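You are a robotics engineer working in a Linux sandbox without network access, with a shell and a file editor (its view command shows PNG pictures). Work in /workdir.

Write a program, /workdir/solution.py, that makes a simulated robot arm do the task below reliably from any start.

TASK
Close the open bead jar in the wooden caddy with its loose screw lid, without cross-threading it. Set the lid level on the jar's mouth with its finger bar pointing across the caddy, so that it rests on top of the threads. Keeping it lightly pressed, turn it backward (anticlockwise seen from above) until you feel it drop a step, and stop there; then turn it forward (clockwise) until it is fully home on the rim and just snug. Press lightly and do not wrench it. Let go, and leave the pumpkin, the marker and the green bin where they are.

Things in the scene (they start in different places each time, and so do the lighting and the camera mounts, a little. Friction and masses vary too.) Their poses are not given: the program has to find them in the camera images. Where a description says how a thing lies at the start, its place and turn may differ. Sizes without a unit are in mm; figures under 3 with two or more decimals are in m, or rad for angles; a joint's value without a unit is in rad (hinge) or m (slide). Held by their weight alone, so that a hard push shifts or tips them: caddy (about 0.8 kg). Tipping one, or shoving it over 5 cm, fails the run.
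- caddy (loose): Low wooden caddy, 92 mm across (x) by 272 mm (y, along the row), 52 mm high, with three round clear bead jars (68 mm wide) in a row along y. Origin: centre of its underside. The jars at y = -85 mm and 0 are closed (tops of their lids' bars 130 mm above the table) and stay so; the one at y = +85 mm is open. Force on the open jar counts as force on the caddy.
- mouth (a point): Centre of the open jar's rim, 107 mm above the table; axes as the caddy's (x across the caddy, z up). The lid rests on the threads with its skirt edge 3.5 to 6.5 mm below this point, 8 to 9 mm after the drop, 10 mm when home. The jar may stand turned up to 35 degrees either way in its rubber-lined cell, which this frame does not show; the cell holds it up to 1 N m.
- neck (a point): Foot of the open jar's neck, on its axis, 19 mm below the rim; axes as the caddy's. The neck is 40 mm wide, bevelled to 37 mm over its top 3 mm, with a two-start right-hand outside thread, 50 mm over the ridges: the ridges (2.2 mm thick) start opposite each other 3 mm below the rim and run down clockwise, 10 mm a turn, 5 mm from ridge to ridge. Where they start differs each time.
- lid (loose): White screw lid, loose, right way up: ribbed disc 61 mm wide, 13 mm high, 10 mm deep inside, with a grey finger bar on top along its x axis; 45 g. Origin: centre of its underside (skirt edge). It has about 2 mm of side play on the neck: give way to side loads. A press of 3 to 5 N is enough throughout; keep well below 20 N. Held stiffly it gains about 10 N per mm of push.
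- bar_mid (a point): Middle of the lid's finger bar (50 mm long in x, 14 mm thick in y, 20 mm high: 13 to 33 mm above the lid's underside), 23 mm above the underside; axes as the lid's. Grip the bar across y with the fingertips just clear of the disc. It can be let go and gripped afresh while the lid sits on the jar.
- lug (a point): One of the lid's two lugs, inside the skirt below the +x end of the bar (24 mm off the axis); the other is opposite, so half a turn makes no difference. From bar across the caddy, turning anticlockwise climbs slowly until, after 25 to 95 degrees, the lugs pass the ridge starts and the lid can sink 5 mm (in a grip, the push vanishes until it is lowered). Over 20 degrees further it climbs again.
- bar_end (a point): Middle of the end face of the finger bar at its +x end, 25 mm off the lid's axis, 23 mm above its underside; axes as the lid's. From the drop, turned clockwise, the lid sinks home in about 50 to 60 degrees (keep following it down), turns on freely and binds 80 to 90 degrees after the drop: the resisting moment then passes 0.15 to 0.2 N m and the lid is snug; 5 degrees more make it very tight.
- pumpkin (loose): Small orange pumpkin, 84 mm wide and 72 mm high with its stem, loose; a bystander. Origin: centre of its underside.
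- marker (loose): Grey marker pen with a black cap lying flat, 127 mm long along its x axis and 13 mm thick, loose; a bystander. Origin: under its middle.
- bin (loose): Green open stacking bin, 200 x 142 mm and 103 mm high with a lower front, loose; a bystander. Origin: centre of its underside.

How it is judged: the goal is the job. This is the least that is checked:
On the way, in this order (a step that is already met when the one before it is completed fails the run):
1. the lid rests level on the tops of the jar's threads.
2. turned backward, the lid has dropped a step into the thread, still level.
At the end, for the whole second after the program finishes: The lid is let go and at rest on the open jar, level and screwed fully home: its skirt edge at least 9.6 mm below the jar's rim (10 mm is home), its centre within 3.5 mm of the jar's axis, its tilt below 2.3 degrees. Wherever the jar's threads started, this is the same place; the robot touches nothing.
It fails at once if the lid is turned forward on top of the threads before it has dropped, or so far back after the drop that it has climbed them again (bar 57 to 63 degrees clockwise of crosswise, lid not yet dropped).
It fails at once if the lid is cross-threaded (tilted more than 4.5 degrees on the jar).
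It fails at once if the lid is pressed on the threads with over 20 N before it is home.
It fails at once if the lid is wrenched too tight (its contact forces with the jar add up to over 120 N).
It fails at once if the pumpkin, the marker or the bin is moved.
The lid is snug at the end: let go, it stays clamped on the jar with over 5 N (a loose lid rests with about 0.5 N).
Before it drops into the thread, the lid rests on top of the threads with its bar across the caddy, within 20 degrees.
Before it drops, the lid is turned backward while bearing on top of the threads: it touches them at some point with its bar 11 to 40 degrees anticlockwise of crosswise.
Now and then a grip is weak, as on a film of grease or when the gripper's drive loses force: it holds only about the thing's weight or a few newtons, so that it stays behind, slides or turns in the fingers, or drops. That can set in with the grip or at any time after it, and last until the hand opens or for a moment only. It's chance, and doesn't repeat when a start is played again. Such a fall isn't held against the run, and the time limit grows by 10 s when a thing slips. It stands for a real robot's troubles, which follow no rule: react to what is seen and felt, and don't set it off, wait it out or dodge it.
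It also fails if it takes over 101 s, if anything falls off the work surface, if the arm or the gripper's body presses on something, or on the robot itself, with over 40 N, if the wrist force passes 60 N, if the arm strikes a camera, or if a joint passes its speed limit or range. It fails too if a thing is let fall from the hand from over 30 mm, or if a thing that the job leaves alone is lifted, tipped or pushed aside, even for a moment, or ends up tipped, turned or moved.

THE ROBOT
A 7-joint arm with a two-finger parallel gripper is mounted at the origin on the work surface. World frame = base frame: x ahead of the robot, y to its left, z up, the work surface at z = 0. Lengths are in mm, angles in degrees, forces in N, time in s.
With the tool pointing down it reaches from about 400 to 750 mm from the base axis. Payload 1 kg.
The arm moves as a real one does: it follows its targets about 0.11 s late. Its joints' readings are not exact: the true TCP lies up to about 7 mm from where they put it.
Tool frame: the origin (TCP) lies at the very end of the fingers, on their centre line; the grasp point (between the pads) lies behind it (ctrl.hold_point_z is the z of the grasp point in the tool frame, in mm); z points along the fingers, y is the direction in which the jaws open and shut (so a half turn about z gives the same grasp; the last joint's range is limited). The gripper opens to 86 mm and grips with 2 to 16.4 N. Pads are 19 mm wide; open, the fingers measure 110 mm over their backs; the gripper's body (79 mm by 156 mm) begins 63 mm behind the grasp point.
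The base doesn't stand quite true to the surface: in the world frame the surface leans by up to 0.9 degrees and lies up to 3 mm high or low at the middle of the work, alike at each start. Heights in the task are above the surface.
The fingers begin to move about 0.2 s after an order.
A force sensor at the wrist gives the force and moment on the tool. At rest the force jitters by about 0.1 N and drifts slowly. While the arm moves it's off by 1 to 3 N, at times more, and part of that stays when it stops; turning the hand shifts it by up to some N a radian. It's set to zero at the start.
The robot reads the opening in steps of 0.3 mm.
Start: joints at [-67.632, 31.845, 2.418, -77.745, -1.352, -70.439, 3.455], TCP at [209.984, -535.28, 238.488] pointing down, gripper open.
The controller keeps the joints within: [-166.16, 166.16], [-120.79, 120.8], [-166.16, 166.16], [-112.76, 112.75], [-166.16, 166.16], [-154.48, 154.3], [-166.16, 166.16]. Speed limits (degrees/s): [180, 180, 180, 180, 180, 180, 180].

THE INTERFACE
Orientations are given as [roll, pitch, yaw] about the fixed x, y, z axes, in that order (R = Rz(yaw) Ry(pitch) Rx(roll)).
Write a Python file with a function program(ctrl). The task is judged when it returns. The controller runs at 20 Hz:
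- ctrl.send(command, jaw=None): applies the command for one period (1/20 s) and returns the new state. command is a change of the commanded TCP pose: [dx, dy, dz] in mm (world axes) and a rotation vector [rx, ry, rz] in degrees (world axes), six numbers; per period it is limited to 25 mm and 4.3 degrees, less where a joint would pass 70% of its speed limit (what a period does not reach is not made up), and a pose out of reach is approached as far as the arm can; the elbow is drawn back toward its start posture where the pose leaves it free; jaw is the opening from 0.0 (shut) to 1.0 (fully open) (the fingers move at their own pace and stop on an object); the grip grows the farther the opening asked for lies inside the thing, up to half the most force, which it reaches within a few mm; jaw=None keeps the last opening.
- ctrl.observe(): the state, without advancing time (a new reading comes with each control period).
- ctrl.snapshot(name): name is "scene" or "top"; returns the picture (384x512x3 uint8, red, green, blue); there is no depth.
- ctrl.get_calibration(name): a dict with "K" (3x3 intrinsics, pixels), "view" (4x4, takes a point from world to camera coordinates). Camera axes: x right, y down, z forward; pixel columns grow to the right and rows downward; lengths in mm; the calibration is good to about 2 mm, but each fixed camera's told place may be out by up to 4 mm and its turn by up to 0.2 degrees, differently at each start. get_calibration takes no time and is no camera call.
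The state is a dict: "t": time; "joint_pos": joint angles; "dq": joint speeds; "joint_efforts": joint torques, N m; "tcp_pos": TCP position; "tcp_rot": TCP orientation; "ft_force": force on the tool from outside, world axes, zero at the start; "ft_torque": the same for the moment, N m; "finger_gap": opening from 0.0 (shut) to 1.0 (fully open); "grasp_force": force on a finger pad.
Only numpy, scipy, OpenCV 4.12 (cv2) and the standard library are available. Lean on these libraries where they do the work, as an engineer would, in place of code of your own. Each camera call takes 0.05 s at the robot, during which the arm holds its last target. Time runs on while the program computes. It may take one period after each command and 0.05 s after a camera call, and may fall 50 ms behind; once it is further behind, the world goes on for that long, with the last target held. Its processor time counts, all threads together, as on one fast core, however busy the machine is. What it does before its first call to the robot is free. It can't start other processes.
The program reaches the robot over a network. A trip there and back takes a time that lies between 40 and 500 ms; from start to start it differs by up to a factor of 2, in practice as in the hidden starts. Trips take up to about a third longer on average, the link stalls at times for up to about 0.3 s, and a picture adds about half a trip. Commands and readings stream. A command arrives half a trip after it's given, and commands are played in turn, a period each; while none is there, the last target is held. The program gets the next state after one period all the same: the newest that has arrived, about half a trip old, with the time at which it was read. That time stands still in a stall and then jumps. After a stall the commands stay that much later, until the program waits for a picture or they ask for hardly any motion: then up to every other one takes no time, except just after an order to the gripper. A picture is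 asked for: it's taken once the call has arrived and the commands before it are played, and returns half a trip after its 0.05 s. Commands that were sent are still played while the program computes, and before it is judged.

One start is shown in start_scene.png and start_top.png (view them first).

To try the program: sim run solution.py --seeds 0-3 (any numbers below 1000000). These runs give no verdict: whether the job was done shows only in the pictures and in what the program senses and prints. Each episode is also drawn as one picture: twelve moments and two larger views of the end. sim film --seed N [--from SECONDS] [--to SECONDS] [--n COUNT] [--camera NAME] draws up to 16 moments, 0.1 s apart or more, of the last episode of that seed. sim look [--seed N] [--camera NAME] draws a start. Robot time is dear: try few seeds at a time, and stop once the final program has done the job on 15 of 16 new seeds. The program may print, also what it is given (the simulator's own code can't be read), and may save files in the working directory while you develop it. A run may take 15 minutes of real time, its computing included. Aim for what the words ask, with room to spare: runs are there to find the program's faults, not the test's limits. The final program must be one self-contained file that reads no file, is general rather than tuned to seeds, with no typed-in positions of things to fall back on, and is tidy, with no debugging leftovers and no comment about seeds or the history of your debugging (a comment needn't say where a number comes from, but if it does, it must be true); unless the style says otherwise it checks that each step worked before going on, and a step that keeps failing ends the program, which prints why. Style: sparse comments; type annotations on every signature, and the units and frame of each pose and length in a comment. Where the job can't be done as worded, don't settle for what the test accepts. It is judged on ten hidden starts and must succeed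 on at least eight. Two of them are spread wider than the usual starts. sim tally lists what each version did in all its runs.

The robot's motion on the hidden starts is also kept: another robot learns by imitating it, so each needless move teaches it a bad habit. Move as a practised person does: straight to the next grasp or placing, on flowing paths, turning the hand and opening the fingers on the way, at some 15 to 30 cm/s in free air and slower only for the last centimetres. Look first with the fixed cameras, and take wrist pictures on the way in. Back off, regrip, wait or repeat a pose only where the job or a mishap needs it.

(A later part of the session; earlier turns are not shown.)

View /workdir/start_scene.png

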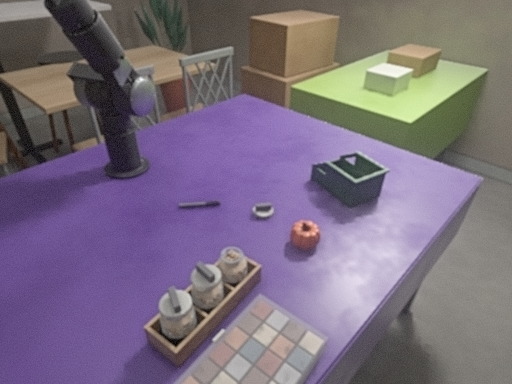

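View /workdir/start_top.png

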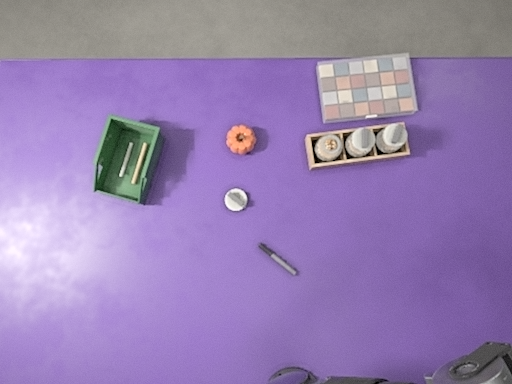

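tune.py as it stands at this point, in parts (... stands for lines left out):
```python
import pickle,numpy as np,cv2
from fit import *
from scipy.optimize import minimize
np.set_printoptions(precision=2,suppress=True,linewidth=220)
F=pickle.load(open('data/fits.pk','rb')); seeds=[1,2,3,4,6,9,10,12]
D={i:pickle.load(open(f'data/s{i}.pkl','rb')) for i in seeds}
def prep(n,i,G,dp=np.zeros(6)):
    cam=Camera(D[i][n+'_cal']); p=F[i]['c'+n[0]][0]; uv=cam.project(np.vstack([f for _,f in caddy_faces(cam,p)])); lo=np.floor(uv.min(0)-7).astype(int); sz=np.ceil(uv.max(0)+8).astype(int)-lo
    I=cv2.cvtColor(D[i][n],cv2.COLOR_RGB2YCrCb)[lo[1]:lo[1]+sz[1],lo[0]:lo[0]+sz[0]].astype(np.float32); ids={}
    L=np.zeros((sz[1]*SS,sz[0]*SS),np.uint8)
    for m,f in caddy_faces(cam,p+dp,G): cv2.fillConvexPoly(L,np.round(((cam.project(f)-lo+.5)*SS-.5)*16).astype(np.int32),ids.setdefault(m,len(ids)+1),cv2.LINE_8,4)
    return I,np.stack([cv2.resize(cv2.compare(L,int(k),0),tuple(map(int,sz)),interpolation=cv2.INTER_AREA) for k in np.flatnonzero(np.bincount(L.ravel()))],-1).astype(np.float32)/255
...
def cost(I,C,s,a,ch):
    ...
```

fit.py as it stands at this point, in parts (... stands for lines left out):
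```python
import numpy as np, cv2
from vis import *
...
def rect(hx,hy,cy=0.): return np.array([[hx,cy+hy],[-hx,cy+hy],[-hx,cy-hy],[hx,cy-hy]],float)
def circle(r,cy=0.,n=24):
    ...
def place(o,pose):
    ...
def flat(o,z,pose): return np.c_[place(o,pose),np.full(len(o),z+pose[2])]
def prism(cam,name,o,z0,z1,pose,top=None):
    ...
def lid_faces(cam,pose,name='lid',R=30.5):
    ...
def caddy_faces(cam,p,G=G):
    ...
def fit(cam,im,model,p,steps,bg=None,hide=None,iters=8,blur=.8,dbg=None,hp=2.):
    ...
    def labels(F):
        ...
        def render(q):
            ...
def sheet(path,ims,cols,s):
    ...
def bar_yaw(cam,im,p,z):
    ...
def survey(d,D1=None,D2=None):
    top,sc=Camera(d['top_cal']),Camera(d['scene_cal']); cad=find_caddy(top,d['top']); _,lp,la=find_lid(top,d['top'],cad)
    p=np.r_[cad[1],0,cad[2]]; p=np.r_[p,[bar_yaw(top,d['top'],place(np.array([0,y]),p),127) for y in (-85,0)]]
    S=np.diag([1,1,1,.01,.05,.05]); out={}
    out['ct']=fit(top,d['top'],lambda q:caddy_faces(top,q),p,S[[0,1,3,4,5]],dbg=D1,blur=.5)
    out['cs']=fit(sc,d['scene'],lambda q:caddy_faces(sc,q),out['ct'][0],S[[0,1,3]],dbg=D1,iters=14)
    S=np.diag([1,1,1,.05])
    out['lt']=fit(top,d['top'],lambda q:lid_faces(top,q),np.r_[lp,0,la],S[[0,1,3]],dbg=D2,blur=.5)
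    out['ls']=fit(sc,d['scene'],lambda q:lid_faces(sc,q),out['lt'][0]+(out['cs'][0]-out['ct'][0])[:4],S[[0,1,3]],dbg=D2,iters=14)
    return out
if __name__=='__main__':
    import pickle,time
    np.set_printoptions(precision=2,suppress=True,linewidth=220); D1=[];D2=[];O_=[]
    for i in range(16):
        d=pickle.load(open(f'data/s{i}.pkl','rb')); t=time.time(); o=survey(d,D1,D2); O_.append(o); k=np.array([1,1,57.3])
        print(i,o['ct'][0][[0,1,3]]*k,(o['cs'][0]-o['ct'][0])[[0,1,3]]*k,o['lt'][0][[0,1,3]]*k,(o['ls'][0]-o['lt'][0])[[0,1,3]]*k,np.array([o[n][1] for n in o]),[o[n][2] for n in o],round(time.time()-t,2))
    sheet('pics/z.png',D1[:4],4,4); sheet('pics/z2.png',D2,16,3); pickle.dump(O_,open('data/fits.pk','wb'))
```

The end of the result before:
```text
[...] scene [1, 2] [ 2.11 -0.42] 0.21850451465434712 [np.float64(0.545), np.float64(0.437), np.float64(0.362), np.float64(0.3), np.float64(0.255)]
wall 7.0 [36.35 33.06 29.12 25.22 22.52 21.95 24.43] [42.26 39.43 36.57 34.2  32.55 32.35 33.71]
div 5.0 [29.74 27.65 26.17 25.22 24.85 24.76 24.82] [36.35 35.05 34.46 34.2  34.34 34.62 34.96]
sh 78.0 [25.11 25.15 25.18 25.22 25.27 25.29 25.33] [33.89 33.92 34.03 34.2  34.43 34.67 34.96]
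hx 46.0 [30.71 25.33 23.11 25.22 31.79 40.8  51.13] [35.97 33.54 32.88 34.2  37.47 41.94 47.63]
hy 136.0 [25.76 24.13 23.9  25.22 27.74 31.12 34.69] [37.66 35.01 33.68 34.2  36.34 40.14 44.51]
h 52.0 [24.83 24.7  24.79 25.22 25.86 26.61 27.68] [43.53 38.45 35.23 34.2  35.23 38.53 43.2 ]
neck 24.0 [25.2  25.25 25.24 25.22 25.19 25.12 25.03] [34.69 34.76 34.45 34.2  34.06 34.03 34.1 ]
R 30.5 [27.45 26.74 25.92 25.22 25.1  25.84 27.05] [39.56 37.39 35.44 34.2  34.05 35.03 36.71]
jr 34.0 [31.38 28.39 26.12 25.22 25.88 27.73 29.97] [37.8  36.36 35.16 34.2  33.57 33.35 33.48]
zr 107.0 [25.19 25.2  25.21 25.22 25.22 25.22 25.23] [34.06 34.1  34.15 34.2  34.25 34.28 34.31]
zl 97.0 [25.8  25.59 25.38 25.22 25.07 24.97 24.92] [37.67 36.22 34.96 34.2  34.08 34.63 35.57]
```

```bash
cd /workdir; python3 - <<'E'
import pickle,glob,numpy as np,cv2
from fit import *
rows=[]
for f in sorted(glob.glob('data/e_*'))[-2:]:
    d=pickle.load(open(f,'rb')); c=Camera(d['cal']['scene']); r=[]
    for p in [d['pics'][i] for i in (1,3,4,5)]:
        s=p['s']; pose=np.r_[s['tcp_pos'],np.radians(s['tcp_rot'][2])]; u=c.project(s['tcp_pos']+[0,0,80]); w=120;k=4
        im=cv2.resize(cv2.getRectSubPix(p['scene'],(w,w),(float(u[0]),float(u[1]))),None,fx=k,fy=k,interpolation=cv2.INTER_CUBIC)
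        im=(255*(im/255.)**.6).astype(np.uint8)
        for n,f in prism(c,'b',rect(21,78),74.5,140,pose): cv2.polylines(im,[np.int32((c.project(f)-u+w/2)*k)],True,(255,255,0))
        r.append(im)
    rows.append(np.hstack(r))
cv2.imwrite('pics/z.png',np.vstack(rows)[...,::-1])
E
```

View /workdir/pics/z.png

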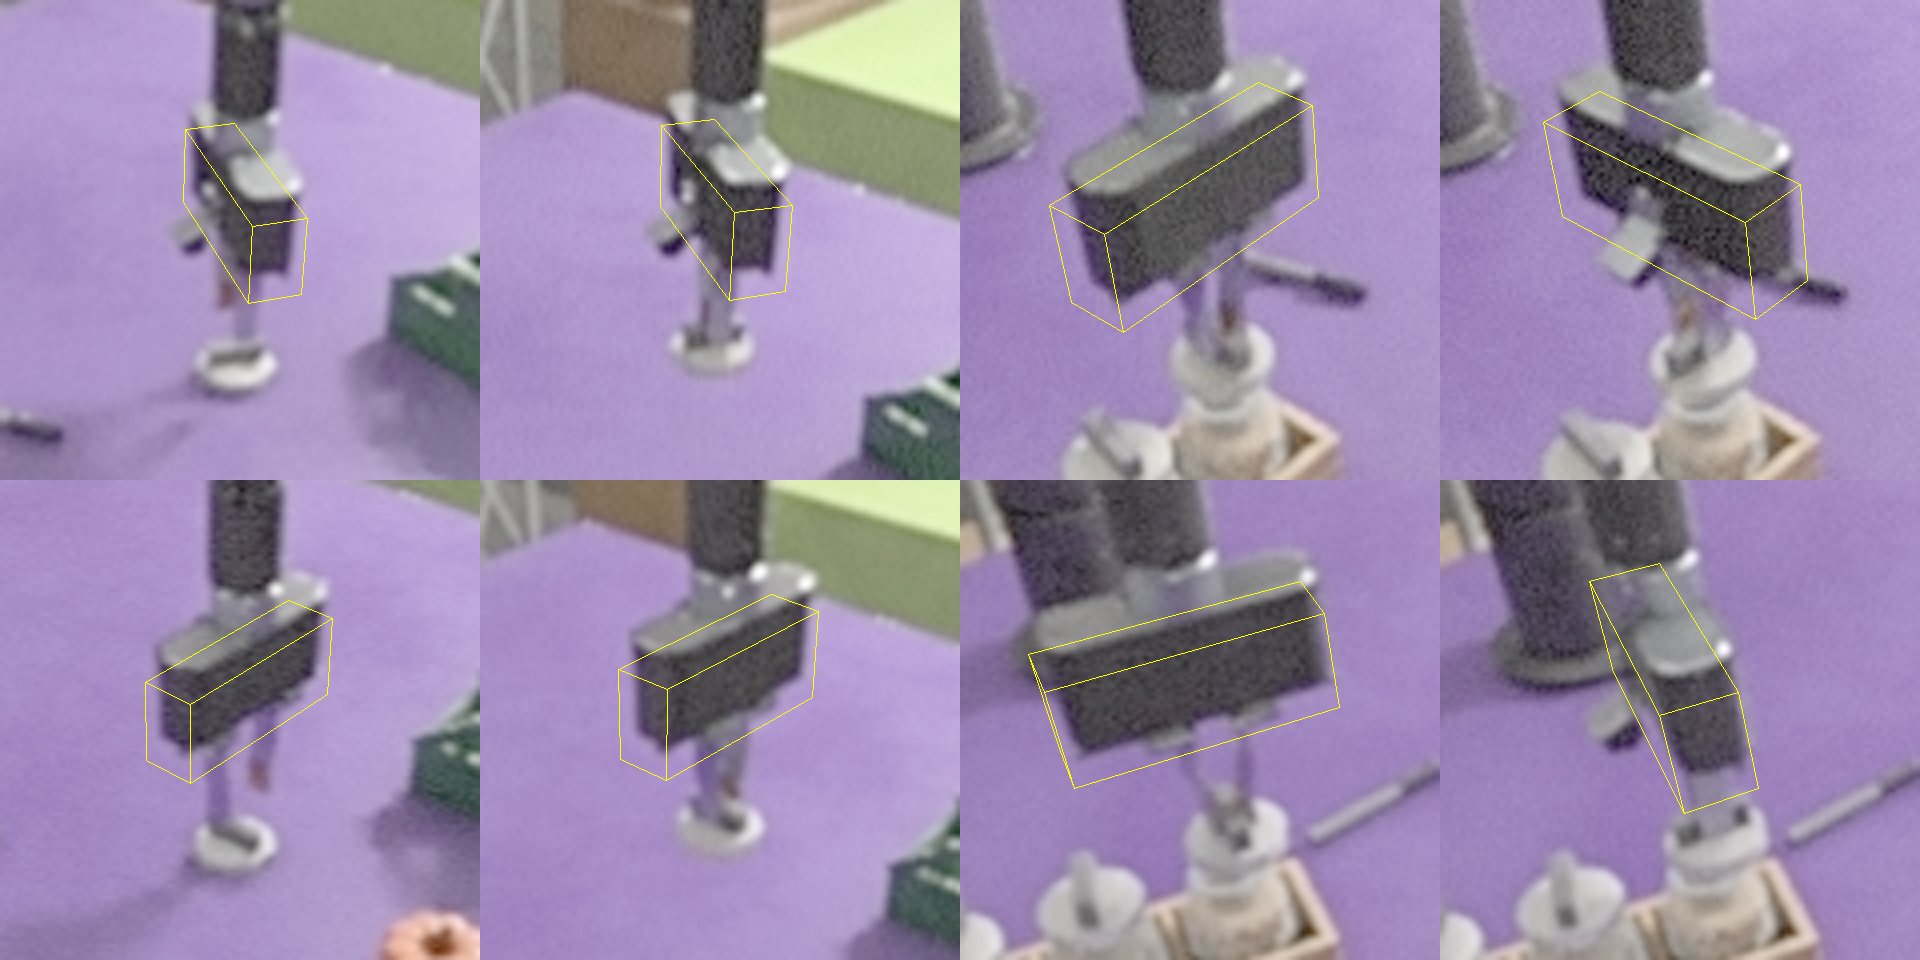

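```bash
cd /workdir; cat > part1.py <<'E'
"""Close the open bead jar: fetch the lid, rest it on the threads, turn it back until it drops, screw it snug.

Units: mm, degrees, N, N m, s. Positions are in the world (base) frame unless a comment says otherwise.
A pose is [x, y, z, yaw] of an upright thing's origin, or of the TCP with the hand pointing down.
"""
from __future__ import annotations

from dataclasses import dataclass
from typing import Any, Callable

import cv2
import numpy as np
from scipy.interpolate import BSpline
from scipy.spatial.transform import Rotation

Array = np.ndarray
Faces = list[tuple[str, Array]]  # (colour group, world corners in mm), far ones first

# The work surface's plane, z = TABLE . [x, y, 1] in mm, triangulated with the two cameras.
TABLE = np.array([0.0, 0.0, 0.0])

# Sizes in mm, each in its own thing's frame.
JAR_SPACING = 85.0
RIM_HEIGHT = 107.0
DISC_TOP = 13.0
BAR_WIDTH = 14.0
THREAD_RISE = 10.0 / 360.0  # mm per degree

# Overhead search map: world x, y of its first cell and its cell size in mm, then its size in cells.
MAP_ORIGIN = np.array([250.0, -480.0])
MAP_STEP = 3.0
MAP_SIZE = (200, 340)
SUPERSAMPLE = 4


class Failure(Exception):
    """A step did not work."""


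def spin(xy: Array, yaw: float) -> Array:
    """Turn points (..., 2) anticlockwise by yaw degrees."""
    c, s = np.cos(np.radians(yaw)), np.sin(np.radians(yaw))
    return np.asarray(xy, float) @ np.array([[c, s], [-s, c]])


def on_table(xy: Array, yaw: float) -> Array:
    """World pose of a thing that stands at world xy (mm)."""
    return np.array([xy[0], xy[1], TABLE @ [xy[0], xy[1], 1.0], yaw])


def carried(pose: Array, local: Array) -> Array:
    """World points (mm) of points (..., 3) given in the frame of a pose, which leans as the surface does."""
    local = np.asarray(local, float)
    xy = spin(local[..., :2], pose[3])
    z = local[..., 2:]
    return pose[:3] + np.concatenate([xy - z * TABLE[:2], z + (xy @ TABLE[:2])[..., None]], axis=-1)


def nearest_half_turn(yaw: float, near: float) -> float:
    return near + (yaw - near + 90.0) % 180.0 - 90.0


# ---------------------------------------------------------------- shapes

def rectangle(half_x: float, half_y: float, y: float = 0.0) -> Array:
    return np.array([[half_x, y + half_y], [-half_x, y + half_y], [-half_x, y - half_y], [half_x, y - half_y]])


def circle(radius: float, y: float = 0.0) -> Array:
    angle = np.linspace(0.0, 2 * np.pi, 24, endpoint=False)
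    return np.c_[radius * np.cos(angle), y + radius * np.sin(angle)]


def level(pose: Array, outline: Array, z: float) -> Array:
    return carried(pose, np.c_[outline, np.full(len(outline), z)])


def prism(eye: Array, name: str, pose: Array, outline: Array, z0: float, z1: float,
          top: Array | None = None) -> Faces:
    """Faces seen from eye (world mm) of an outline raised from z0 to z1 (mm, frame of the pose)."""
    low, high = level(pose, outline, z0), level(pose, outline if top is None else top, z1)
    count = len(outline)
    after = np.roll(np.arange(count), -1)
    facing = ((eye - low) * np.cross(low[after] - low, high - low)).sum(1) > 0
    sides = np.stack([low, low[after], high[after], high], 1)
    return [(f"{name} {i * 8 // count}", sides[i]) for i in np.flatnonzero(facing)] + [(name, high)]


def lid_faces(eye: Array, pose: Array, name: str = "lid") -> Faces:
    return (prism(eye, name, pose, circle(30.5), 0.0, DISC_TOP)
            + prism(eye, name + " bar", pose, rectangle(25.0, BAR_WIDTH / 2), DISC_TOP, 33.0))


def caddy_faces(eye: Array, pose: Array, bar_yaws: list[float]) -> Faces:
    """The caddy with its jars; bar_yaws are the world yaws of the two closed jars' bars."""
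    faces = prism(eye, "wood", pose, rectangle(45.5, 135.5), 0.0, 52.0)
    faces += [("cell", level(pose, rectangle(37.2, half, y), 52.0))
              for half, y in ((40.8, -86.3), (39.5, 0.0), (40.8, 86.3))]
    rows = JAR_SPACING * np.array([-1.0, 0.0, 1.0])
    for k in np.argsort([-np.linalg.norm(carried(pose, [0.0, y, 0.0]) - eye) for y in rows]):
        y = rows[k]
        faces += prism(eye, "jar", pose, circle(34.0, y), 52.0, 76.0)
        faces += prism(eye, "shoulder", pose, circle(34.0, y), 76.0, 88.0, circle(22.0, y))
        if k == 2:
            faces += prism(eye, "neck", pose, circle(24.0, y), 88.0, 104.0)
            faces += [("rim", level(pose, circle(19.0, y), RIM_HEIGHT)),
                      ("beads", level(pose, circle(15.0, y), RIM_HEIGHT))]
        else:
            faces += lid_faces(eye, np.r_[carried(pose, [0.0, y, 97.0]), bar_yaws[k]], f"lid{k}")
    return faces


HB = dict(hx=20.0, hy=74.0, z0=95.0, z1=160.0, c=8.0, r=22.0, r2=20.0, z2=180.0)
def hand_faces(eye: Array, pose: Array) -> Faces:
    """The gripper's body and wrist for a TCP pose."""
    hx, hy, c = HB["hx"], HB["hy"], HB["c"]
    half = np.array([[hx, hy - c], [hx - c, hy], [c - hx, hy], [-hx, hy - c]])
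    return (prism(eye, "body", pose, np.r_[half, -half], HB["z0"], HB["z1"])
            + prism(eye, "flange", pose, circle(HB["r"]), HB["z1"], HB["z2"])
            + prism(eye, "wrist", pose, circle(HB["r2"]), HB["z2"], 230.0))


def finger_faces(eye: Array, pose: Array) -> Faces:
    """The room that the fingers take when shut on the bar, for a TCP pose."""
    return prism(eye, "fingers", pose, rectangle(9.0, 12.0), 0.0, 90.0, rectangle(11.0, 26.0))


# ---------------------------------------------------------------- vision

class View:
    """One picture with its camera's calibration."""

    def __init__(self, image: Array, calibration: dict[str, Any]) -> None:
        view = np.asarray(calibration["view"], float)
        self.image = image
        self.matrix = np.asarray(calibration["K"], float) @ view[:3]
        self.eye = np.linalg.inv(view)[:3, 3]  # world mm

    def project(self, points: Array) -> Array:
        pixels = points @ self.matrix[:, :3].T + self.matrix[:, 3]
        return pixels[..., :2] / pixels[..., 2:]

    def overhead(self, height: float) -> Array:
        """The picture laid on the search map at a height (mm) above the surface."""
        to_xy = np.array([[MAP_STEP, 0, MAP_ORIGIN[0]], [0, MAP_STEP, MAP_ORIGIN[1]], [0, 0, 1]])
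        to_world = np.array([[1, 0, 0], [0, 1, 0], TABLE + [0, 0, height], [0, 0, 1]]) @ to_xy
        return cv2.warpPerspective(self.image, self.matrix @ to_world, MAP_SIZE, borderMode=cv2.BORDER_REPLICATE,
                                   flags=cv2.INTER_LINEAR | cv2.WARP_INVERSE_MAP).astype(np.float32)


def detail(image: Array) -> Array:
    """Take out smooth shading."""
    return image - cv2.GaussianBlur(image, (0, 0), 2.5)


class Matcher:
    """Fits a drawing of a shape to a picture. Each face group's colour is solved for, so lighting hardly matters."""

    BLURS = ((0.85, slice(0, 1)), (2.1, slice(1, 3)))  # the cameras' blur in pixels: brightness, colour

    def __init__(self, view: View, shape: Callable[[Array, Array], Faces], pose: Array,
                 backdrop: Array | None = None, ignore: Faces | None = None) -> None:
        self.view, self.shape, self.pose = view, shape, pose.copy()
        pixels = view.project(np.vstack([face for _, face in shape(view.eye, pose)]))
        self.corner = np.floor(pixels.min(0)) - 10
        self.size = tuple(int(n) for n in np.ceil(pixels.max(0)) + 11 - self.corner)
        self.groups: dict[str, int] = {}
        self.picture = self._crop(view.image)
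        self.backdrop = np.zeros_like(self.picture)
        if backdrop is not None:
            self.backdrop = self._crop(backdrop)
            self.backdrop -= self.backdrop.mean((0, 1))
        self.keep = cv2.erode(np.float32(self._shrink(np.float32(self._draw(ignore or []) > 0)) < 0.3), None)
        self.score = 0.0  # share of the picture's detail that the fit explains

    def _crop(self, image: Array) -> Array:
        patch = cv2.getRectSubPix(image, self.size, tuple(self.corner + (np.array(self.size) - 1) / 2))
        return cv2.cvtColor(patch, cv2.COLOR_RGB2YCrCb).astype(np.float32)

    def _shrink(self, image: Array) -> Array:
        return cv2.resize(image, self.size, interpolation=cv2.INTER_AREA)

    def _draw(self, faces: Faces) -> Array:
        labels = np.zeros((self.size[1] * SUPERSAMPLE, self.size[0] * SUPERSAMPLE), np.uint8)
        for name, face in faces:
            corners = (self.view.project(face) - self.corner + 0.5) * SUPERSAMPLE - 0.5
            cv2.fillConvexPoly(labels, np.int32(np.round(corners * 16)),
                               self.groups.setdefault(name, len(self.groups) + 1), cv2.LINE_8, 4)
        return labels

    def _layers(self, pose: Array) -> tuple[Array, Array]:
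        """The groups in sight (0, the background, first) and how much of each pixel they cover."""
        labels = self._draw(self.shape(self.view.eye, pose))
        groups = np.flatnonzero(cv2.calcHist([labels], [0], None, [256], [0, 256]))
        cover = [self._shrink(cv2.compare(labels, int(k), cv2.CMP_EQ)) for k in groups]
        return groups, np.float32(np.stack(cover, -1)) / 255

    def _bases(self, cover: Array) -> list[tuple[Array, Array, slice]]:
        """For brightness and for colour: the groups' drawings, the backdrop's share, and the channels."""
        bases = []
        for blur, channels in self.BLURS:
            soft = cv2.GaussianBlur(cover, (0, 0), blur)
            behind = detail(soft[..., :1] * self.backdrop)[..., channels]
            bases.append((detail(soft).reshape(-1, cover.shape[2]), behind.reshape(len(soft) * soft.shape[1], -1), channels))
        return bases

    def _near(self, cover: Array) -> Array:
        return (cv2.dilate(np.float32(cover[..., 0] < 0.9), np.ones((5, 5))) * self.keep).reshape(-1, 1)

    @staticmethod
    def _solve(basis: Array, target: Array, weight: Array) -> Array:
        weighted = (basis * weight).T
        return np.linalg.solve(weighted @ basis + 1e-2 * np.eye(basis.shape[1]), weighted @ target).astype(np.float32)

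    def search(self, pose: Array, reach: int) -> tuple[float, Array]:
        """Slide the drawing by up to reach pixels; give the most detail explained and that pose, at the same height."""
        _, cover = self._layers(pose)
        near = self._near(cover)
        rows = np.flatnonzero(near)
        shifts = np.array([(du, dv) for dv in range(-reach, reach + 1) for du in range(-reach, reach + 1)])
        moved = np.clip(rows[:, None] + shifts @ [1, self.size[0]], 0, len(near) - 1)
        picture = detail(self.picture).reshape(-1, 3)
        behind = detail(self.backdrop).reshape(-1, 3)
        outside = cv2.GaussianBlur(cover[..., 0], (0, 0), 1.0).reshape(-1, 1)[rows]
        gain = np.zeros(len(shifts))
        for basis, _, channels in self._bases(cover):
            for channel in range(3)[channels]:
                seen, old = picture[:, channel][moved], behind[:, channel][moved]
                target = seen - outside * old
                rest = target - basis[rows] @ self._solve(basis[rows], target, near[rows])
                gain += ((seen - old) ** 2 - rest ** 2).sum(0)
        middle = np.vstack([face for _, face in self.shape(self.view.eye, pose)]).mean(0)
        per_mm = (self.view.project(middle + np.eye(3)[:2]) - self.view.project(middle)).T
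        return float(gain.max()), pose + np.r_[np.linalg.solve(per_mm, shifts[gain.argmax()]), 0.0, 0.0]

    def refine(self, pose: Array, yaw_step: float = 0.0, rounds: int = 5) -> Array:
        """Robust Gauss-Newton on x and y, and on yaw if a trial step (degrees) is given for it."""
        steps = np.diag([1.5, 1.5, 0.0, yaw_step])[[0, 1, 3] if yaw_step else [0, 1]]
        picture = detail(self.picture).reshape(-1, 3)
        trust, slopes = np.ones((len(picture), 1), np.float32), None
        for _ in range(rounds):
            groups, cover = self._layers(pose)
            near = self._near(cover)
            palette, rest = np.zeros((256, 1, 3), np.float32), picture.copy()
            for basis, behind, channels in self._bases(cover):
                colours = self._solve(basis, picture[:, channels] - behind, near * trust)
                palette[groups, 0, channels] = colours
                rest[:, channels] -= behind + basis @ colours
            error = (rest ** 2).sum(1, keepdims=True)
            trust = 1 / (1 + error / 12.0 ** 2)
            self.score = 1 - float((near * error).sum() / ((near * picture ** 2).sum() + 1e-6))
            if slopes is None:
                slopes = np.stack([self._paint(pose + s, palette) - self._paint(pose - s, palette) for s in steps], 1) / 2
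            move = self._solve(slopes, rest.ravel(), np.repeat(near * trust, 3)[:, None])
            pose = pose + np.clip(move, -2, 2) @ steps
            self.rest = rest
        return pose

    def _paint(self, pose: Array, palette: Array) -> Array:
        labels = self._draw(self.shape(self.view.eye, pose))
        sharp = self._shrink(cv2.LUT(cv2.merge([labels] * 3), palette))
        sharp += self._shrink(np.float32(labels == 0))[..., None] * self.backdrop
        return detail(np.dstack([cv2.GaussianBlur(sharp, (0, 0), blur)[..., ch] for blur, ch in self.BLURS])).ravel()


def map_offsets(reach: float) -> Array:
    """World x, y offsets (mm) of the cells of a square filter for the search map."""
    line = np.arange(-round(reach / MAP_STEP), round(reach / MAP_STEP) + 1) * MAP_STEP
    return np.stack(np.meshgrid(line, line), -1)


def map_points() -> Array:
    return MAP_ORIGIN + MAP_STEP * np.stack(np.meshgrid(*map(np.arange, MAP_SIZE)), -1)


def contrast(image: Array, inner: Array, outer: Array) -> Array:
    return cv2.filter2D(image, -1, np.float32(inner / inner.sum() - outer / outer.sum()))


def warmth(image: Array) -> Array:
    return np.clip((image[..., 0] - image[..., 2]) / (image.sum(2) + 30), -0.05, 0.1)


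def spot_caddy(top: View) -> Array:
    """Rough world pose of the caddy: a wooden frame, with beads showing in the jar at its +y end."""
    wood, offsets, best = warmth(top.overhead(52.0)), map_offsets(156.0), (0.0, (0, 0), 0.0)
    for yaw in range(-90, 90, 5):
        outside = (np.abs(spin(offsets, -yaw)) - [46.0, 136.0]).max(-1)
        _, score, _, cell = cv2.minMaxLoc(contrast(wood, abs(outside + 4) < 4, abs(outside - 9) < 5))
        best = max(best, (score, cell, float(yaw)))
    if best[0] < 0.05:
        raise Failure("the caddy is not in sight")
    centre, beads = MAP_ORIGIN + MAP_STEP * np.array(best[1]), warmth(top.overhead(RIM_HEIGHT))

    def open_end(yaw: float) -> float:
        return beads[np.linalg.norm(map_points() - centre - spin([0.0, JAR_SPACING], yaw), axis=-1) < 14].mean()

    return on_table(centre, max((best[2], best[2] + 180.0), key=open_end))


def spot_lid(top: View, caddy: Array) -> Array:
    """Rough world xy (mm) of the loose lid: a colourless disc on a coloured ground."""
    image = top.overhead(DISC_TOP)
    grey = np.clip(1 - 4 * np.ptp(image, axis=2) / (image.max(2) + 1), 0, 1)
    radius = np.linalg.norm(map_offsets(48.0), axis=-1)
    response = contrast(grey, radius < 28, abs(radius - 40) < 6)
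    response[(np.abs(spin(map_points() - caddy[:2], -caddy[3])) < [65.0, 160.0]).all(-1)] = 0
    _, score, _, cell = cv2.minMaxLoc(response)
    if score < 0.4:
        raise Failure("the lid is not in sight on the table")
    return MAP_ORIGIN + MAP_STEP * np.array(cell)


def darkest_bar(top: View, centre: Array) -> float:
    """World yaw of a closed jar's bar, given the middle of its top (world mm)."""
    strip = np.stack(np.meshgrid(np.linspace(-22, 22, 15), [-4.0, 0.0, 4.0], [0.0]), -1).reshape(-1, 3)

    def brightness(yaw: float) -> float:
        pixels = np.float32(top.project(carried(np.r_[centre, yaw], strip)))
        return float(cv2.remap(top.image, pixels[None], None, cv2.INTER_LINEAR).mean())

    return min(np.arange(-90.0, 90.0, 5.0), key=brightness)


def find_caddy(top: View, scene: View) -> tuple[Array, Array]:
    """The caddy's world pose as each of the two cameras has it."""
    pose = spot_caddy(top)
    bars = [darkest_bar(top, carried(pose, [0.0, y, 128.0])) for y in (-JAR_SPACING, 0.0)]

    def shape(eye: Array, at: Array) -> Faces:
        return caddy_faces(eye, at, bars)

    above = Matcher(top, shape, pose)
    from_top = above.refine(pose, yaw_step=1.0)
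    aside = Matcher(scene, shape, from_top)
    from_scene = aside.refine(aside.search(from_top, 4)[1], yaw_step=0.7)
    global DBG; DBG = [above, aside]
    if min(above.score, aside.score) < 0.35:
        raise Failure("the caddy's shape does not fit the pictures")
    return from_top, from_scene


def find_lid(top: View, scene: View, caddy: Array, disparity: Array) -> Array:
    """The loose lid's world pose; disparity is how far (world xy, mm) the scene camera puts things from the top one."""
    pose = on_table(spot_lid(top, caddy), 0.0)
    shift = np.r_[disparity, 0.0, 0.0]
    above, aside = Matcher(top, lid_faces, pose), Matcher(scene, lid_faces, pose + shift)
    trials = []
    for yaw in np.arange(-90.0, 90.0, 12.0):
        pose[3] = yaw
        (gain_top, at_top), (gain_scene, at_scene) = above.search(pose, 1), aside.search(pose + shift, 2)
        trials.append((gain_top + 2 * gain_scene, at_top, at_scene))
    _, at_top, at_scene = max(trials, key=lambda trial: trial[0])
    from_top, from_scene = above.refine(at_top, yaw_step=5.0), aside.refine(at_scene, yaw_step=5.0)
    global DBG; DBG = [above, aside, from_top, from_scene]
    if above.score < 0.5:
        raise Failure("the lid's shape does not fit the picture")
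    return from_top
E
cat > tv.py <<'E'
import pickle,time,numpy as np,cv2,sys
import part1 as P
from fit import sheet
np.set_printoptions(precision=2,suppress=True,linewidth=220)
def im(m): return np.vstack([cv2.cvtColor(m.picture.astype(np.uint8),cv2.COLOR_YCrCb2RGB),np.clip(128+3*m.rest.reshape(m.picture.shape)[...,[0,0,0]],0,255).astype(np.uint8)])
D1=[];D2=[];T=[]
for i in range(16):
    d=pickle.load(open(f'data/s{i}.pkl','rb')); t=time.time(); top,sc=P.View(d['top'],d['top_cal']),P.View(d['scene'],d['scene_cal'])
    a,b=P.find_caddy(top,sc); m=P.DBG; t1=time.time(); l=P.find_lid(top,sc,a,(b-a)[:2]); n=P.DBG; t2=time.time()
    D1+=[im(x) for x in m]; D2+=[im(x) for x in n[:2]]
    print(i,a,(b-a)[[0,1,3]],n[2],(n[3]-n[2])[[0,1,3]],np.array([x.score for x in m+n[:2]]),round(t1-t,2),round(t2-t1,2))
    for p,q,h in ((a,b,70),(n[2],n[3],15)):
        p=p[:3]+[0,0,h];q=q[:3]+[0,0,h];u=(p-top.eye)/(p-top.eye)[2];v=(q-sc.eye)/(q-sc.eye)[2]
        dz=np.linalg.lstsq((u-v)[:2,None],(q-p)[:2],rcond=None)[0][0]; T.append([*p[:2],p[2]-h+dz])
T=np.array(T); A=np.c_[T[:,:2],np.ones(len(T))]; x=np.linalg.lstsq(A,T[:,2],rcond=None)[0]; print(x*[1000,1000,1],(A@x-T[:,2]).std())
dT=T[1::2]-T[::2]; x=np.linalg.lstsq(dT[:,:2],dT[:,2],rcond=None)[0]; r=dT[:,:2]@x-dT[:,2]; print(x*1000,r,np.sqrt(np.diag(np.linalg.inv(dT[:,:2].T@dT[:,:2])))*r.std()*1000,T.mean(0))
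sheet('pics/z.png',D1[:8],8,2); sheet('pics/z2.png',D2,16,2.5)
E
export OMP_NUM_THREADS=1 OPENBLAS_NUM_THREADS=1; python3 tv.py
```

View /workdir/pics/z2.png

```text
0 [ 608.09 -129.19    0.    -20.63] [-7.07  0.24 -1.49] [546.1  324.84   0.    14.97] [-9.66  5.04  0.14] [0.45 0.69 0.76 0.66] 0.6 0.09
1 [466.47  33.65   0.    20.56] [ 5.13 -8.4  -0.12] [556.34 245.93   0.   -74.98] [ 4.2  -7.22 -1.54] [0.81 0.76 0.74 0.7 ] 0.44 0.1
2 [ 436.45 -232.42    0.    -18.99] [-4.71 -0.63  0.38] [544.16 200.38   0.     4.8 ] [-4.96  2.66  0.87] [0.62 0.67 0.75 0.79] 0.5 0.09
3 [ 557.02 -202.68    0.      4.18] [ 0.88  1.5  -0.41] [500.6  251.79   0.    62.44] [ 0.58 -3.44 -0.07] [0.6  0.74 0.74 0.79] 0.52 0.08
4 [ 523.82 -133.18    0.    -19.49] [-1.9   2.09  0.35] [498.1  336.23   0.    22.97] [-2.12  4.08 -4.76] [0.78 0.67 0.75 0.77] 0.51 0.08
5 [463.09 -51.67   0.   -10.06] [-0.2  -2.1   0.13] [434.65 275.47   0.    66.57] [ 0.24 -3.09  3.  ] [0.78 0.69 0.74 0.79] 0.46 0.09
6 [ 466.09 -174.85    0.     -5.64] [ 1.1   2.17 -0.02] [540.73 115.76   0.   -29.92] [ 1.37  0.9  -4.35] [0.79 0.69 0.78 0.74] 0.51 0.09
7 [562.67 -93.79   0.   -11.54] [ 0.37  3.11 -1.07] [553.36 228.93   0.   -74.87] [1.94 1.9  3.46] [0.6  0.7  0.79 0.8 ] 0.53 0.1
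8 [520.68 -56.95   0.    13.2 ] [ 6.43  0.11 -0.29] [476.09 156.05   0.   -34.58] [ 8.6  -3.42  3.29] [0.8  0.71 0.72 0.55] 0.49 0.1
9 [ 491.63 -193.59    0.     13.01] [-6.65 -0.69 -0.26] [625.55 248.99   0.    70.14] [-10.32   3.41   4.02] [0.59 0.67 0.8  0.78] 0.56 0.09
10 [ 554.33 -132.4     0.    -16.04] [ 1.89  3.97 -0.04] [426.53 160.76   0.    22.48] [2.18 2.6  0.05] [0.76 0.71 0.72 0.86] 0.51 0.09
11 [ 418.63 -147.8     0.    -21.31] [ 3.06 -2.52 -0.22] [503.   210.61   0.    39.66] [ 2.24 -2.65 -7.97] [0.76 0.72 0.75 0.79] 0.48 0.1
12 [457.32 -13.18   0.   -14.94] [ 6.07 -5.56  0.15] [517.93 302.5    0.    40.51] [ 3.66 -7.4   3.03] [0.79 0.66 0.77 0.84] 0.5 0.1
13 [ 496.65 -160.41    0.    -10.98] [-4.21 -2.97  0.01] [462.82 229.4    0.    65.29] [-3.43 -4.66  1.61] [0.67 0.68 0.83 0.83] 0.53 0.09
14 [ 496.87 -260.93    0.     16.42] [ 1.54 -6.32  0.12] [406.4  142.29   0.   -50.03] [ 0.75 -1.54 -7.47] [0.39 0.7  0.72 0.84] 0.58 0.09
15 [506.54 -27.18   0.   -20.68] [ 2.57 -2.99 -0.  ] [537.46 185.84   0.    21.16] [ 1.08 -2.66 -2.22] [0.7  0.67 0.82 0.79] 0.53 0.11
[ 29.25  -1.37 -15.19] 3.427911329570082
[6.74 0.88] [-2.99  0.16 -0.16  2.29 -0.75  0.92  1.36  1.48  2.57 -1.91  0.08  0.48  0.4   2.04 -2.94 -0.49] [5.44 1.14] [504.88  51.22  -0.49]
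```

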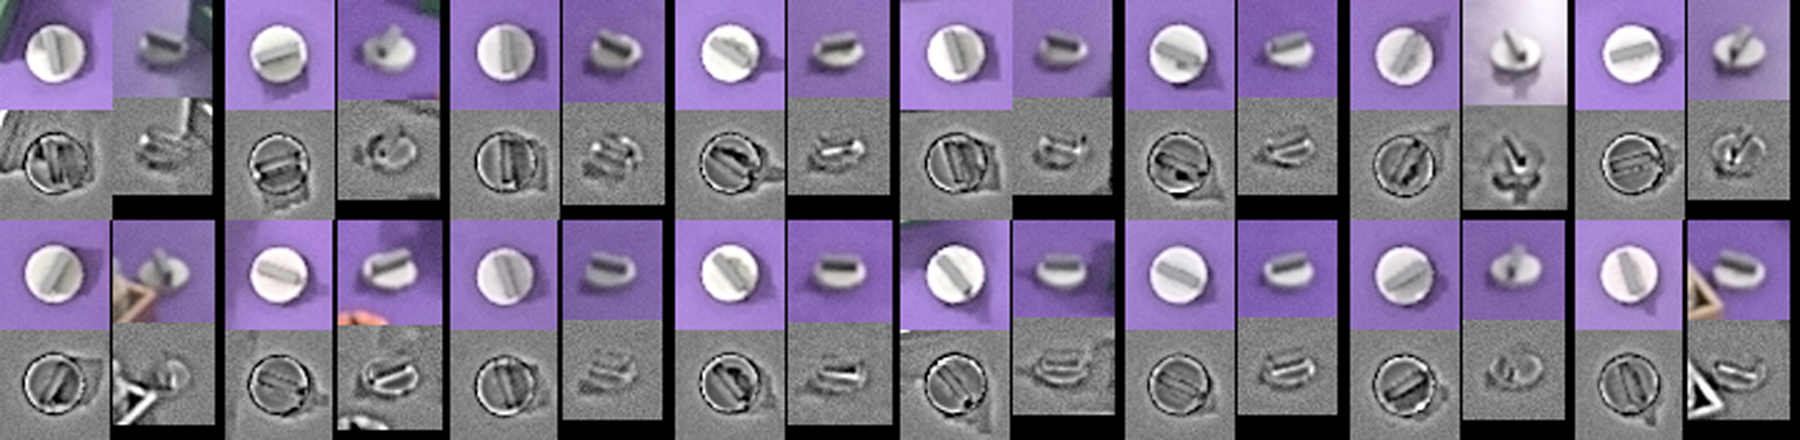

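```bash
cd /workdir; python3 - <<'E'
s=open('part1.py').read()
s=s.replace("yaw_step: float = 0.0, rounds: int = 5)","yaw_step: float = 0.0)").replace("for _ in range(rounds):","for _ in range(10):")
s=s.replace("""            pose = pose + np.clip(move, -2, 2) @ steps
            self.rest = rest
""","""            pose = pose + np.clip(1.3 * move, -2, 2) @ steps
            self.rest = rest
            if np.abs(move).max() < 0.04:
                break
            if np.abs(move).max() > 0.3:
                slopes = None
""")
s=s.replace("above.refine(pose, yaw_step=1.0)","above.refine(above.search(pose, 2)[1], yaw_step=1.0)")
s=s.replace("TABLE = np.array([0.0, 0.0, 0.0])","TABLE = np.array([0.010, 0.0, -4.5])")
open('part1.py','w').write(s)
E
export OMP_NUM_THREADS=1 OPENBLAS_NUM_THREADS=1; python3 tv.py
cat > tb.py <<'E'
import pickle,glob,numpy as np,cv2
import part1 as P
from fit import sheet
np.set_printoptions(precision=2,suppress=True,linewidth=220)
def im(m): return np.vstack([cv2.cvtColor(m.picture.astype(np.uint8),cv2.COLOR_YCrCb2RGB),np.clip(128+3*m.rest.reshape(m.picture.shape)[...,[0,0,0]],0,255).astype(np.uint8)])
C=[]
for f in sorted(glob.glob('data/e_*')):
    d=pickle.load(open(f,'rb'))
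    for p in d['pics']:
        if p['tag'] in('above','turn45','turn90','turn0','lift'): C.append((P.View(p['scene'],d['cal']['scene']),np.r_[p['s']['tcp_pos'],p['s']['tcp_rot'][2]],d['pics'][0]['scene'],p['tag']))
def run(start=None):
    o=[]
    for k,(v,pose,bg,tag) in enumerate(C):
        m=P.Matcher(v,P.hand_faces,pose,bg); q=m.refine(m.search(pose,4)[1] if start is None else start[k][0]); o.append((q,m))
    return o
o=run(); sc=lambda o:np.mean([m.score for _,m in o]); best=sc(o)
for st in (3,2,1,.5):
    for k in P.HB:
        for sg in (1,-1):
            while True:
                P.HB[k]+=sg*st; n=run(o)
                if sc(n)>best+2e-4: o,best=n,sc(n)
                else: P.HB[k]-=sg*st; break
    print(best,P.HB)
o=run()
for (q,m),c in zip(o,C): print(c[3],c[1],q-c[1],round(m.score,2))
sheet('pics/z.png',[im(m) for _,m in o],9,2)
E
python3 tb.py
```

View /workdir/pics/z.png

```text
0 [ 611.67 -130.08    1.57  -22.25] [-8.52  0.38 -0.12] [546.01 324.67   0.94  10.87] [-7.01  3.62  0.05] [0.77 0.7  0.76 0.67] 0.61 0.1
1 [467.17  33.78   0.16  20.62] [ 5.3  -8.97 -0.13] [556.39 246.01   1.06 -74.24] [ 4.19 -7.72 -1.89] [0.81 0.76 0.74 0.71] 0.44 0.09
2 [ 436.57 -235.13   -0.14  -18.78] [-4.09  1.85  0.07] [543.8  199.73   0.91   7.35] [-3.61  2.39 -2.05] [0.75 0.67 0.73 0.8 ] 0.58 0.1
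3 [ 559.16 -204.34    1.06    3.77] [ 0.15  2.8  -0.14] [500.26 251.66   0.49  63.08] [ 1.98 -1.98 -1.98] [0.77 0.73 0.73 0.8 ] 0.53 0.09
4 [ 524.31 -133.3     0.73  -19.39] [-0.78  1.87  0.18] [497.66 336.39   0.46  24.59] [-0.71  3.39 -7.05] [0.78 0.69 0.75 0.77] 0.56 0.09
5 [463.47 -51.78   0.13 -10.06] [ 1.25 -2.03  0.28] [434.53 275.41  -0.17  67.24] [ 0.12 -4.13  1.6 ] [0.78 0.71 0.75 0.8 ] 0.47 0.09
6 [ 466.54 -174.93    0.16   -5.6 ] [ 1.55  2.25 -0.18] [540.49 115.78   0.91 -28.43] [ 2.65  0.19 -5.15] [0.79 0.71 0.78 0.75] 0.45 0.09
7 [565.19 -94.17   1.12 -12.5 ] [-0.47  2.73 -0.27] [554.09 229.78   1.03 -73.82] [ 2.27 -0.11  3.27] [0.78 0.72 0.81 0.79] 0.56 0.1
8 [521.47 -56.85   0.7   13.14] [ 7.03 -0.53 -0.18] [476.33 155.95   0.25 -30.09] [ 8.72 -3.71 -1.93] [0.8  0.71 0.72 0.54] 0.57 0.09
9 [ 493.32 -194.66    0.4    12.62] [-7.41  0.28  0.1 ] [625.27 248.54   1.75  70.38] [-9.92  3.29 -2.77] [0.74 0.66 0.8  0.76] 0.56 0.09
10 [ 555.44 -132.29    1.03  -16.26] [2.45 3.13 0.13] [425.78 160.48  -0.23  22.96] [ 4.3   3.06 -0.86] [0.8  0.73 0.74 0.86] 0.54 0.09
11 [ 419.94 -148.32   -0.32  -21.56] [ 2.21 -2.08 -0.19] [503.94 211.12   0.52  41.62] [ 1.25 -3.26 -3.68] [0.8  0.71 0.77 0.81] 0.56 0.1
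12 [457.86 -13.39   0.07 -14.94] [ 6.33 -5.44  0.  ] [518.34 302.37   0.67  40.35] [ 4.79 -8.73  4.08] [0.8  0.65 0.76 0.83] 0.47 0.09
13 [ 497.   -162.52    0.46  -11.06] [-3.56 -0.73 -0.05] [463.12 230.14   0.13  65.67] [-3.69 -3.5   1.21] [0.79 0.69 0.83 0.83] 0.54 0.09
14 [ 499.64 -266.73    0.46   16.59] [-0.08 -0.67 -0.02] [406.42 142.16  -0.44 -48.91] [ 0.49 -1.2  -8.81] [0.74 0.7  0.72 0.84] 0.57 0.08
15 [508.14 -27.41   0.55 -20.95] [ 2.33 -3.13  0.09] [537.25 185.73   0.85  20.69] [ 1.69 -3.27 -1.64] [0.78 0.67 0.82 0.79] 0.43 0.09
[ 37.31  -4.41 -18.72] 3.383437512676537
[17.86 -1.87] [-1.2  -0.43  0.28  2.01 -1.83 -0.34  1.52  2.1   1.5  -1.82 -0.77  0.11  0.84  0.78 -0.91 -0.35] [4.06 0.85] [505.52  50.74  -0.08]
0.43528373208310867 {'hx': 20.0, 'hy': 74.0, 'z0': 95.0, 'z1': 160.0, 'c': 8.0, 'r': 22.0, 'r2': 26.0, 'z2': 195.0}
0.44799387951691944 {'hx': 20.0, 'hy': 74.0, 'z0': 95.0, 'z1': 160.0, 'c': 8.0, 'r': 24.0, 'r2': 24.0, 'z2': 195.0}
0.46769336031542885 {'hx': 20.0, 'hy': 74.0, 'z0': 94.0, 'z1': 160.0, 'c': 8.0, 'r': 25.0, 'r2': 24.0, 'z2': 194.0}
0.4712386114729775 {'hx': 20.0, 'hy': 74.0, 'z0': 94.0, 'z1': 160.0, 'c': 8.0, 'r': 25.0, 'r2': 24.0, 'z2': 193.0}
lift [500.46 208.26 151.39  47.73] [-8.06  7.89  0.    0.  ] 0.59
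above [ 595.26 -165.85  141.37  -22.13] [-4.11  4.96  0.    0.  ] 0.38
turn45 [ 595.37 -165.8   142.64   22.89] [-3.1   3.44  0.    0.  ] 0.35
turn90 [ 595.48 -165.93  143.24   67.88] [-2.93  2.54  0.    0.  ] 0.37
turn0 [ 595.26 -165.91  141.37  -12.89] [-4.4   4.75  0.    0.  ] 0.39
lift [524.44 170.88 148.81 -54.05] [ 4.32 -0.27  0.    0.  ] 0.52
above [402.52  36.78 138.82  20.  ] [ 2.49 -1.71  0.    0.  ] 0.53
turn45 [402.77  36.67 138.91  64.98] [ 4.56 -1.37  0.    0.  ] 0.57
turn90 [403.14  36.79 139.08 110.  ] [ 3.22 -2.15  0.    0.  ] 0.39
turn0 [402.42  36.77 138.8   29.25] [ 2.76 -2.54  0.    0.  ] 0.54
lift [499.03 251.96 153.08  59.99] [ 5.24 -4.07  0.    0.  ] 0.49
above [ 547.15 -116.49  137.75    5.99] [5.42 0.83 0.   0.  ] 0.51
turn90 [ 547.26 -116.47  138.13   96.  ] [4.84 2.02 0.   0.  ] 0.45
turn0 [ 547.12 -116.47  138.17    6.  ] [4.81 1.13 0.   0.  ] 0.49
lift [541.02 200.94 153.59  -0.01] [1.93 0.83 0.   0.  ] 0.41
above [ 462.08 -150.38  138.76  -18.05] [3.69 1.96 0.   0.  ] 0.37
turn90 [ 462.29 -150.12  138.67   72.  ] [4.78 1.46 0.   0.  ] 0.43
turn0 [ 462.26 -150.21  138.72  -18.01] [4.29 2.44 0.   0.  ] 0.38
```

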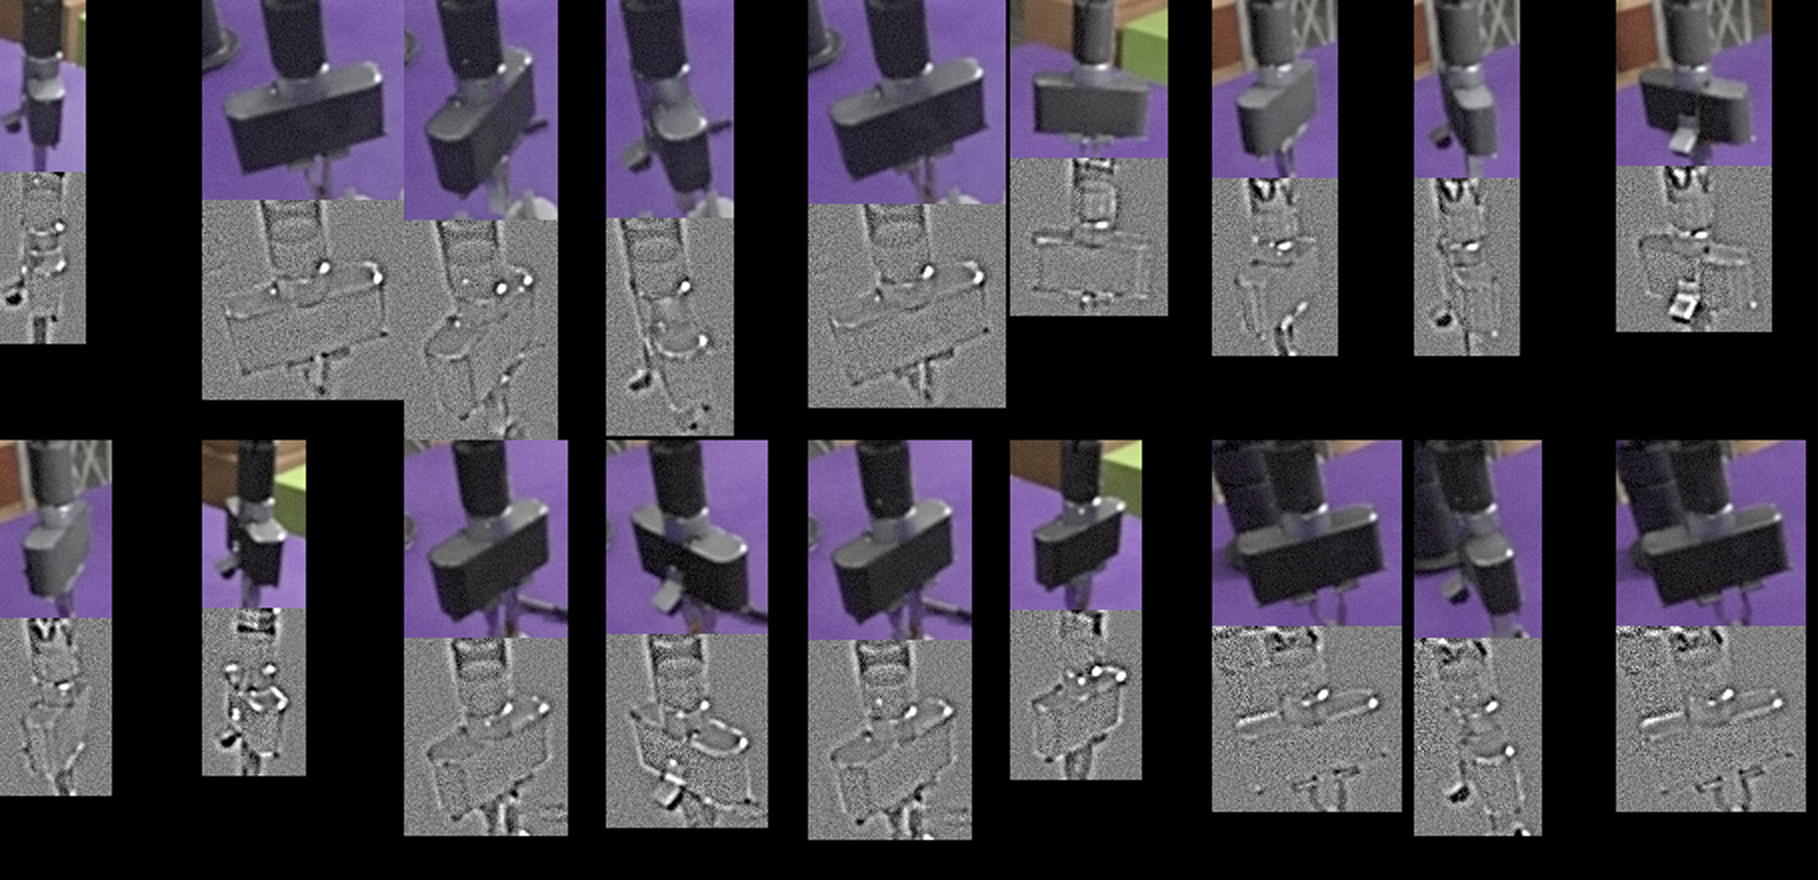

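```bash
cd /workdir; python3 - <<'E'
s=open('part1.py').read()
s=s.replace("TABLE = np.array([0.010, 0.0, -4.5])","TABLE = np.array([0.014, -0.002, -7.0])")
a=s.index("HB = dict"); b=s.index("def finger_faces")
s=s[:a]+'''HB = dict(hx=20.0, hy=74.0, z0=94.0, z1=160.0, c=2.0, c2=10.0, hx2=20.0, hy2=74.0, r=25.0)
def hand_faces(eye: Array, pose: Array) -> Faces:
    """The gripper's body and the foot of the wrist, for a TCP pose."""
    return (prism(eye, "body", pose, octagon(HB["hx"], HB["hy"], HB["c"]), HB["z0"], HB["z1"], octagon(HB["hx2"], HB["hy2"], HB["c2"]))
            + prism(eye, "flange", pose, circle(HB["r"]), HB["z1"], 185.0))


def unmodelled_faces(eye: Array, pose: Array) -> Faces:
    """The room taken by the wrist, the bracket and the fingers shut on the bar, for a TCP pose."""
    bracket = np.r_[carried(pose, [-42.0, 0.0, 0.0]), pose[3]]
    return (prism(eye, "", pose, circle(27.0), 185.0, 260.0)
            + prism(eye, "", bracket, rectangle(15.0, 11.0), 72.0, 100.0)
            + prism(eye, "", pose, rectangle(9.0, 12.0), 2.0, 90.0, rectangle(11.0, 28.0)))


'''+s[s.index("# ---------------------------------------------------------------- vision"):]
s=s.replace("def circle(",'''def octagon(half_x: float, half_y: float, cut: float) -> Array:
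    half = np.array([[half_x, half_y - cut], [half_x - cut, half_y], [cut - half_x, half_y], [-half_x, half_y - cut]])
    return np.r_[half, -half]


def circle(''')
s=s.replace("self.keep = cv2.erode(np.float32(self._shrink(np.float32(self._draw(ignore or []) > 0)) < 0.3), None)","self.keep = np.float32(self._shrink(np.float32(self._draw(ignore or []) > 0)) < 0.1)")
open('part1.py','w').write(s)
s=open('tb.py').read()
s=s.replace("P.hand_faces,pose,bg)","P.hand_faces,pose,bg,P.unmodelled_faces(v.eye,pose if start is None else start[k][0]))").replace("o=run(); sc","o=run(run()); sc").replace("o=run()\nfor (q","o=run(run())\nfor (q").replace("(3,2,1,.5)","(2,1,1,.5)")
open('tb.py','w').write(s)
E
export OMP_NUM_THREADS=1 OPENBLAS_NUM_THREADS=1; python3 tb.py
```

```text
0.5466349141465293 {'hx': 16.0, 'hy': 72.0, 'z0': 92.0, 'z1': 160.0, 'c': 2.0, 'c2': 8.0, 'hx2': 20.0, 'hy2': 74.0, 'r': 23.0}
0.5517106536361907 {'hx': 16.0, 'hy': 72.0, 'z0': 92.0, 'z1': 160.0, 'c': 4.0, 'c2': 7.0, 'hx2': 20.0, 'hy2': 74.0, 'r': 23.0}
0.5604712863763174 {'hx': 17.0, 'hy': 73.0, 'z0': 92.0, 'z1': 160.0, 'c': 6.0, 'c2': 7.0, 'hx2': 20.0, 'hy2': 74.0, 'r': 23.0}
0.5624828719430499 {'hx': 17.5, 'hy': 73.0, 'z0': 92.0, 'z1': 160.0, 'c': 6.5, 'c2': 7.0, 'hx2': 20.0, 'hy2': 74.0, 'r': 23.0}
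lift [500.46 208.26 151.39  47.73] [-6.44  7.14  0.    0.  ] 0.71
above [ 595.26 -165.85  141.37  -22.13] [-3.37  5.1   0.    0.  ] 0.48
turn45 [ 595.37 -165.8   142.64   22.89] [-2.24  3.73  0.    0.  ] 0.45
turn90 [ 595.48 -165.93  143.24   67.88] [-1.51  2.58  0.    0.  ] 0.42
turn0 [ 595.26 -165.91  141.37  -12.89] [-3.61  4.62  0.    0.  ] 0.51
lift [524.44 170.88 148.81 -54.05] [ 4.67 -0.31  0.    0.  ] 0.62
above [402.52  36.78 138.82  20.  ] [ 3.13 -1.49  0.    0.  ] 0.63
turn45 [402.77  36.67 138.91  64.98] [ 5.02 -2.14  0.    0.  ] 0.71
turn90 [403.14  36.79 139.08 110.  ] [ 3.48 -2.48  0.    0.  ] 0.54
turn0 [402.42  36.77 138.8   29.25] [ 3.68 -2.4   0.    0.  ] 0.63
lift [499.03 251.96 153.08  59.99] [ 6.3  -4.73  0.    0.  ] 0.58
above [ 547.15 -116.49  137.75    5.99] [5.9  0.86 0.   0.  ] 0.66
turn90 [ 547.26 -116.47  138.13   96.  ] [6.   1.72 0.   0.  ] 0.58
turn0 [ 547.12 -116.47  138.17    6.  ] [5.45 1.12 0.   0.  ] 0.63
lift [541.02 200.94 153.59  -0.01] [2.35 0.43 0.   0.  ] 0.55
above [ 462.08 -150.38  138.76  -18.05] [4.27 1.8  0.   0.  ] 0.45
turn90 [ 462.29 -150.12  138.67   72.  ] [6.66 0.37 0.   0.  ] 0.5
turn0 [ 462.26 -150.21  138.72  -18.01] [4.91 2.26 0.   0.  ] 0.46
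```

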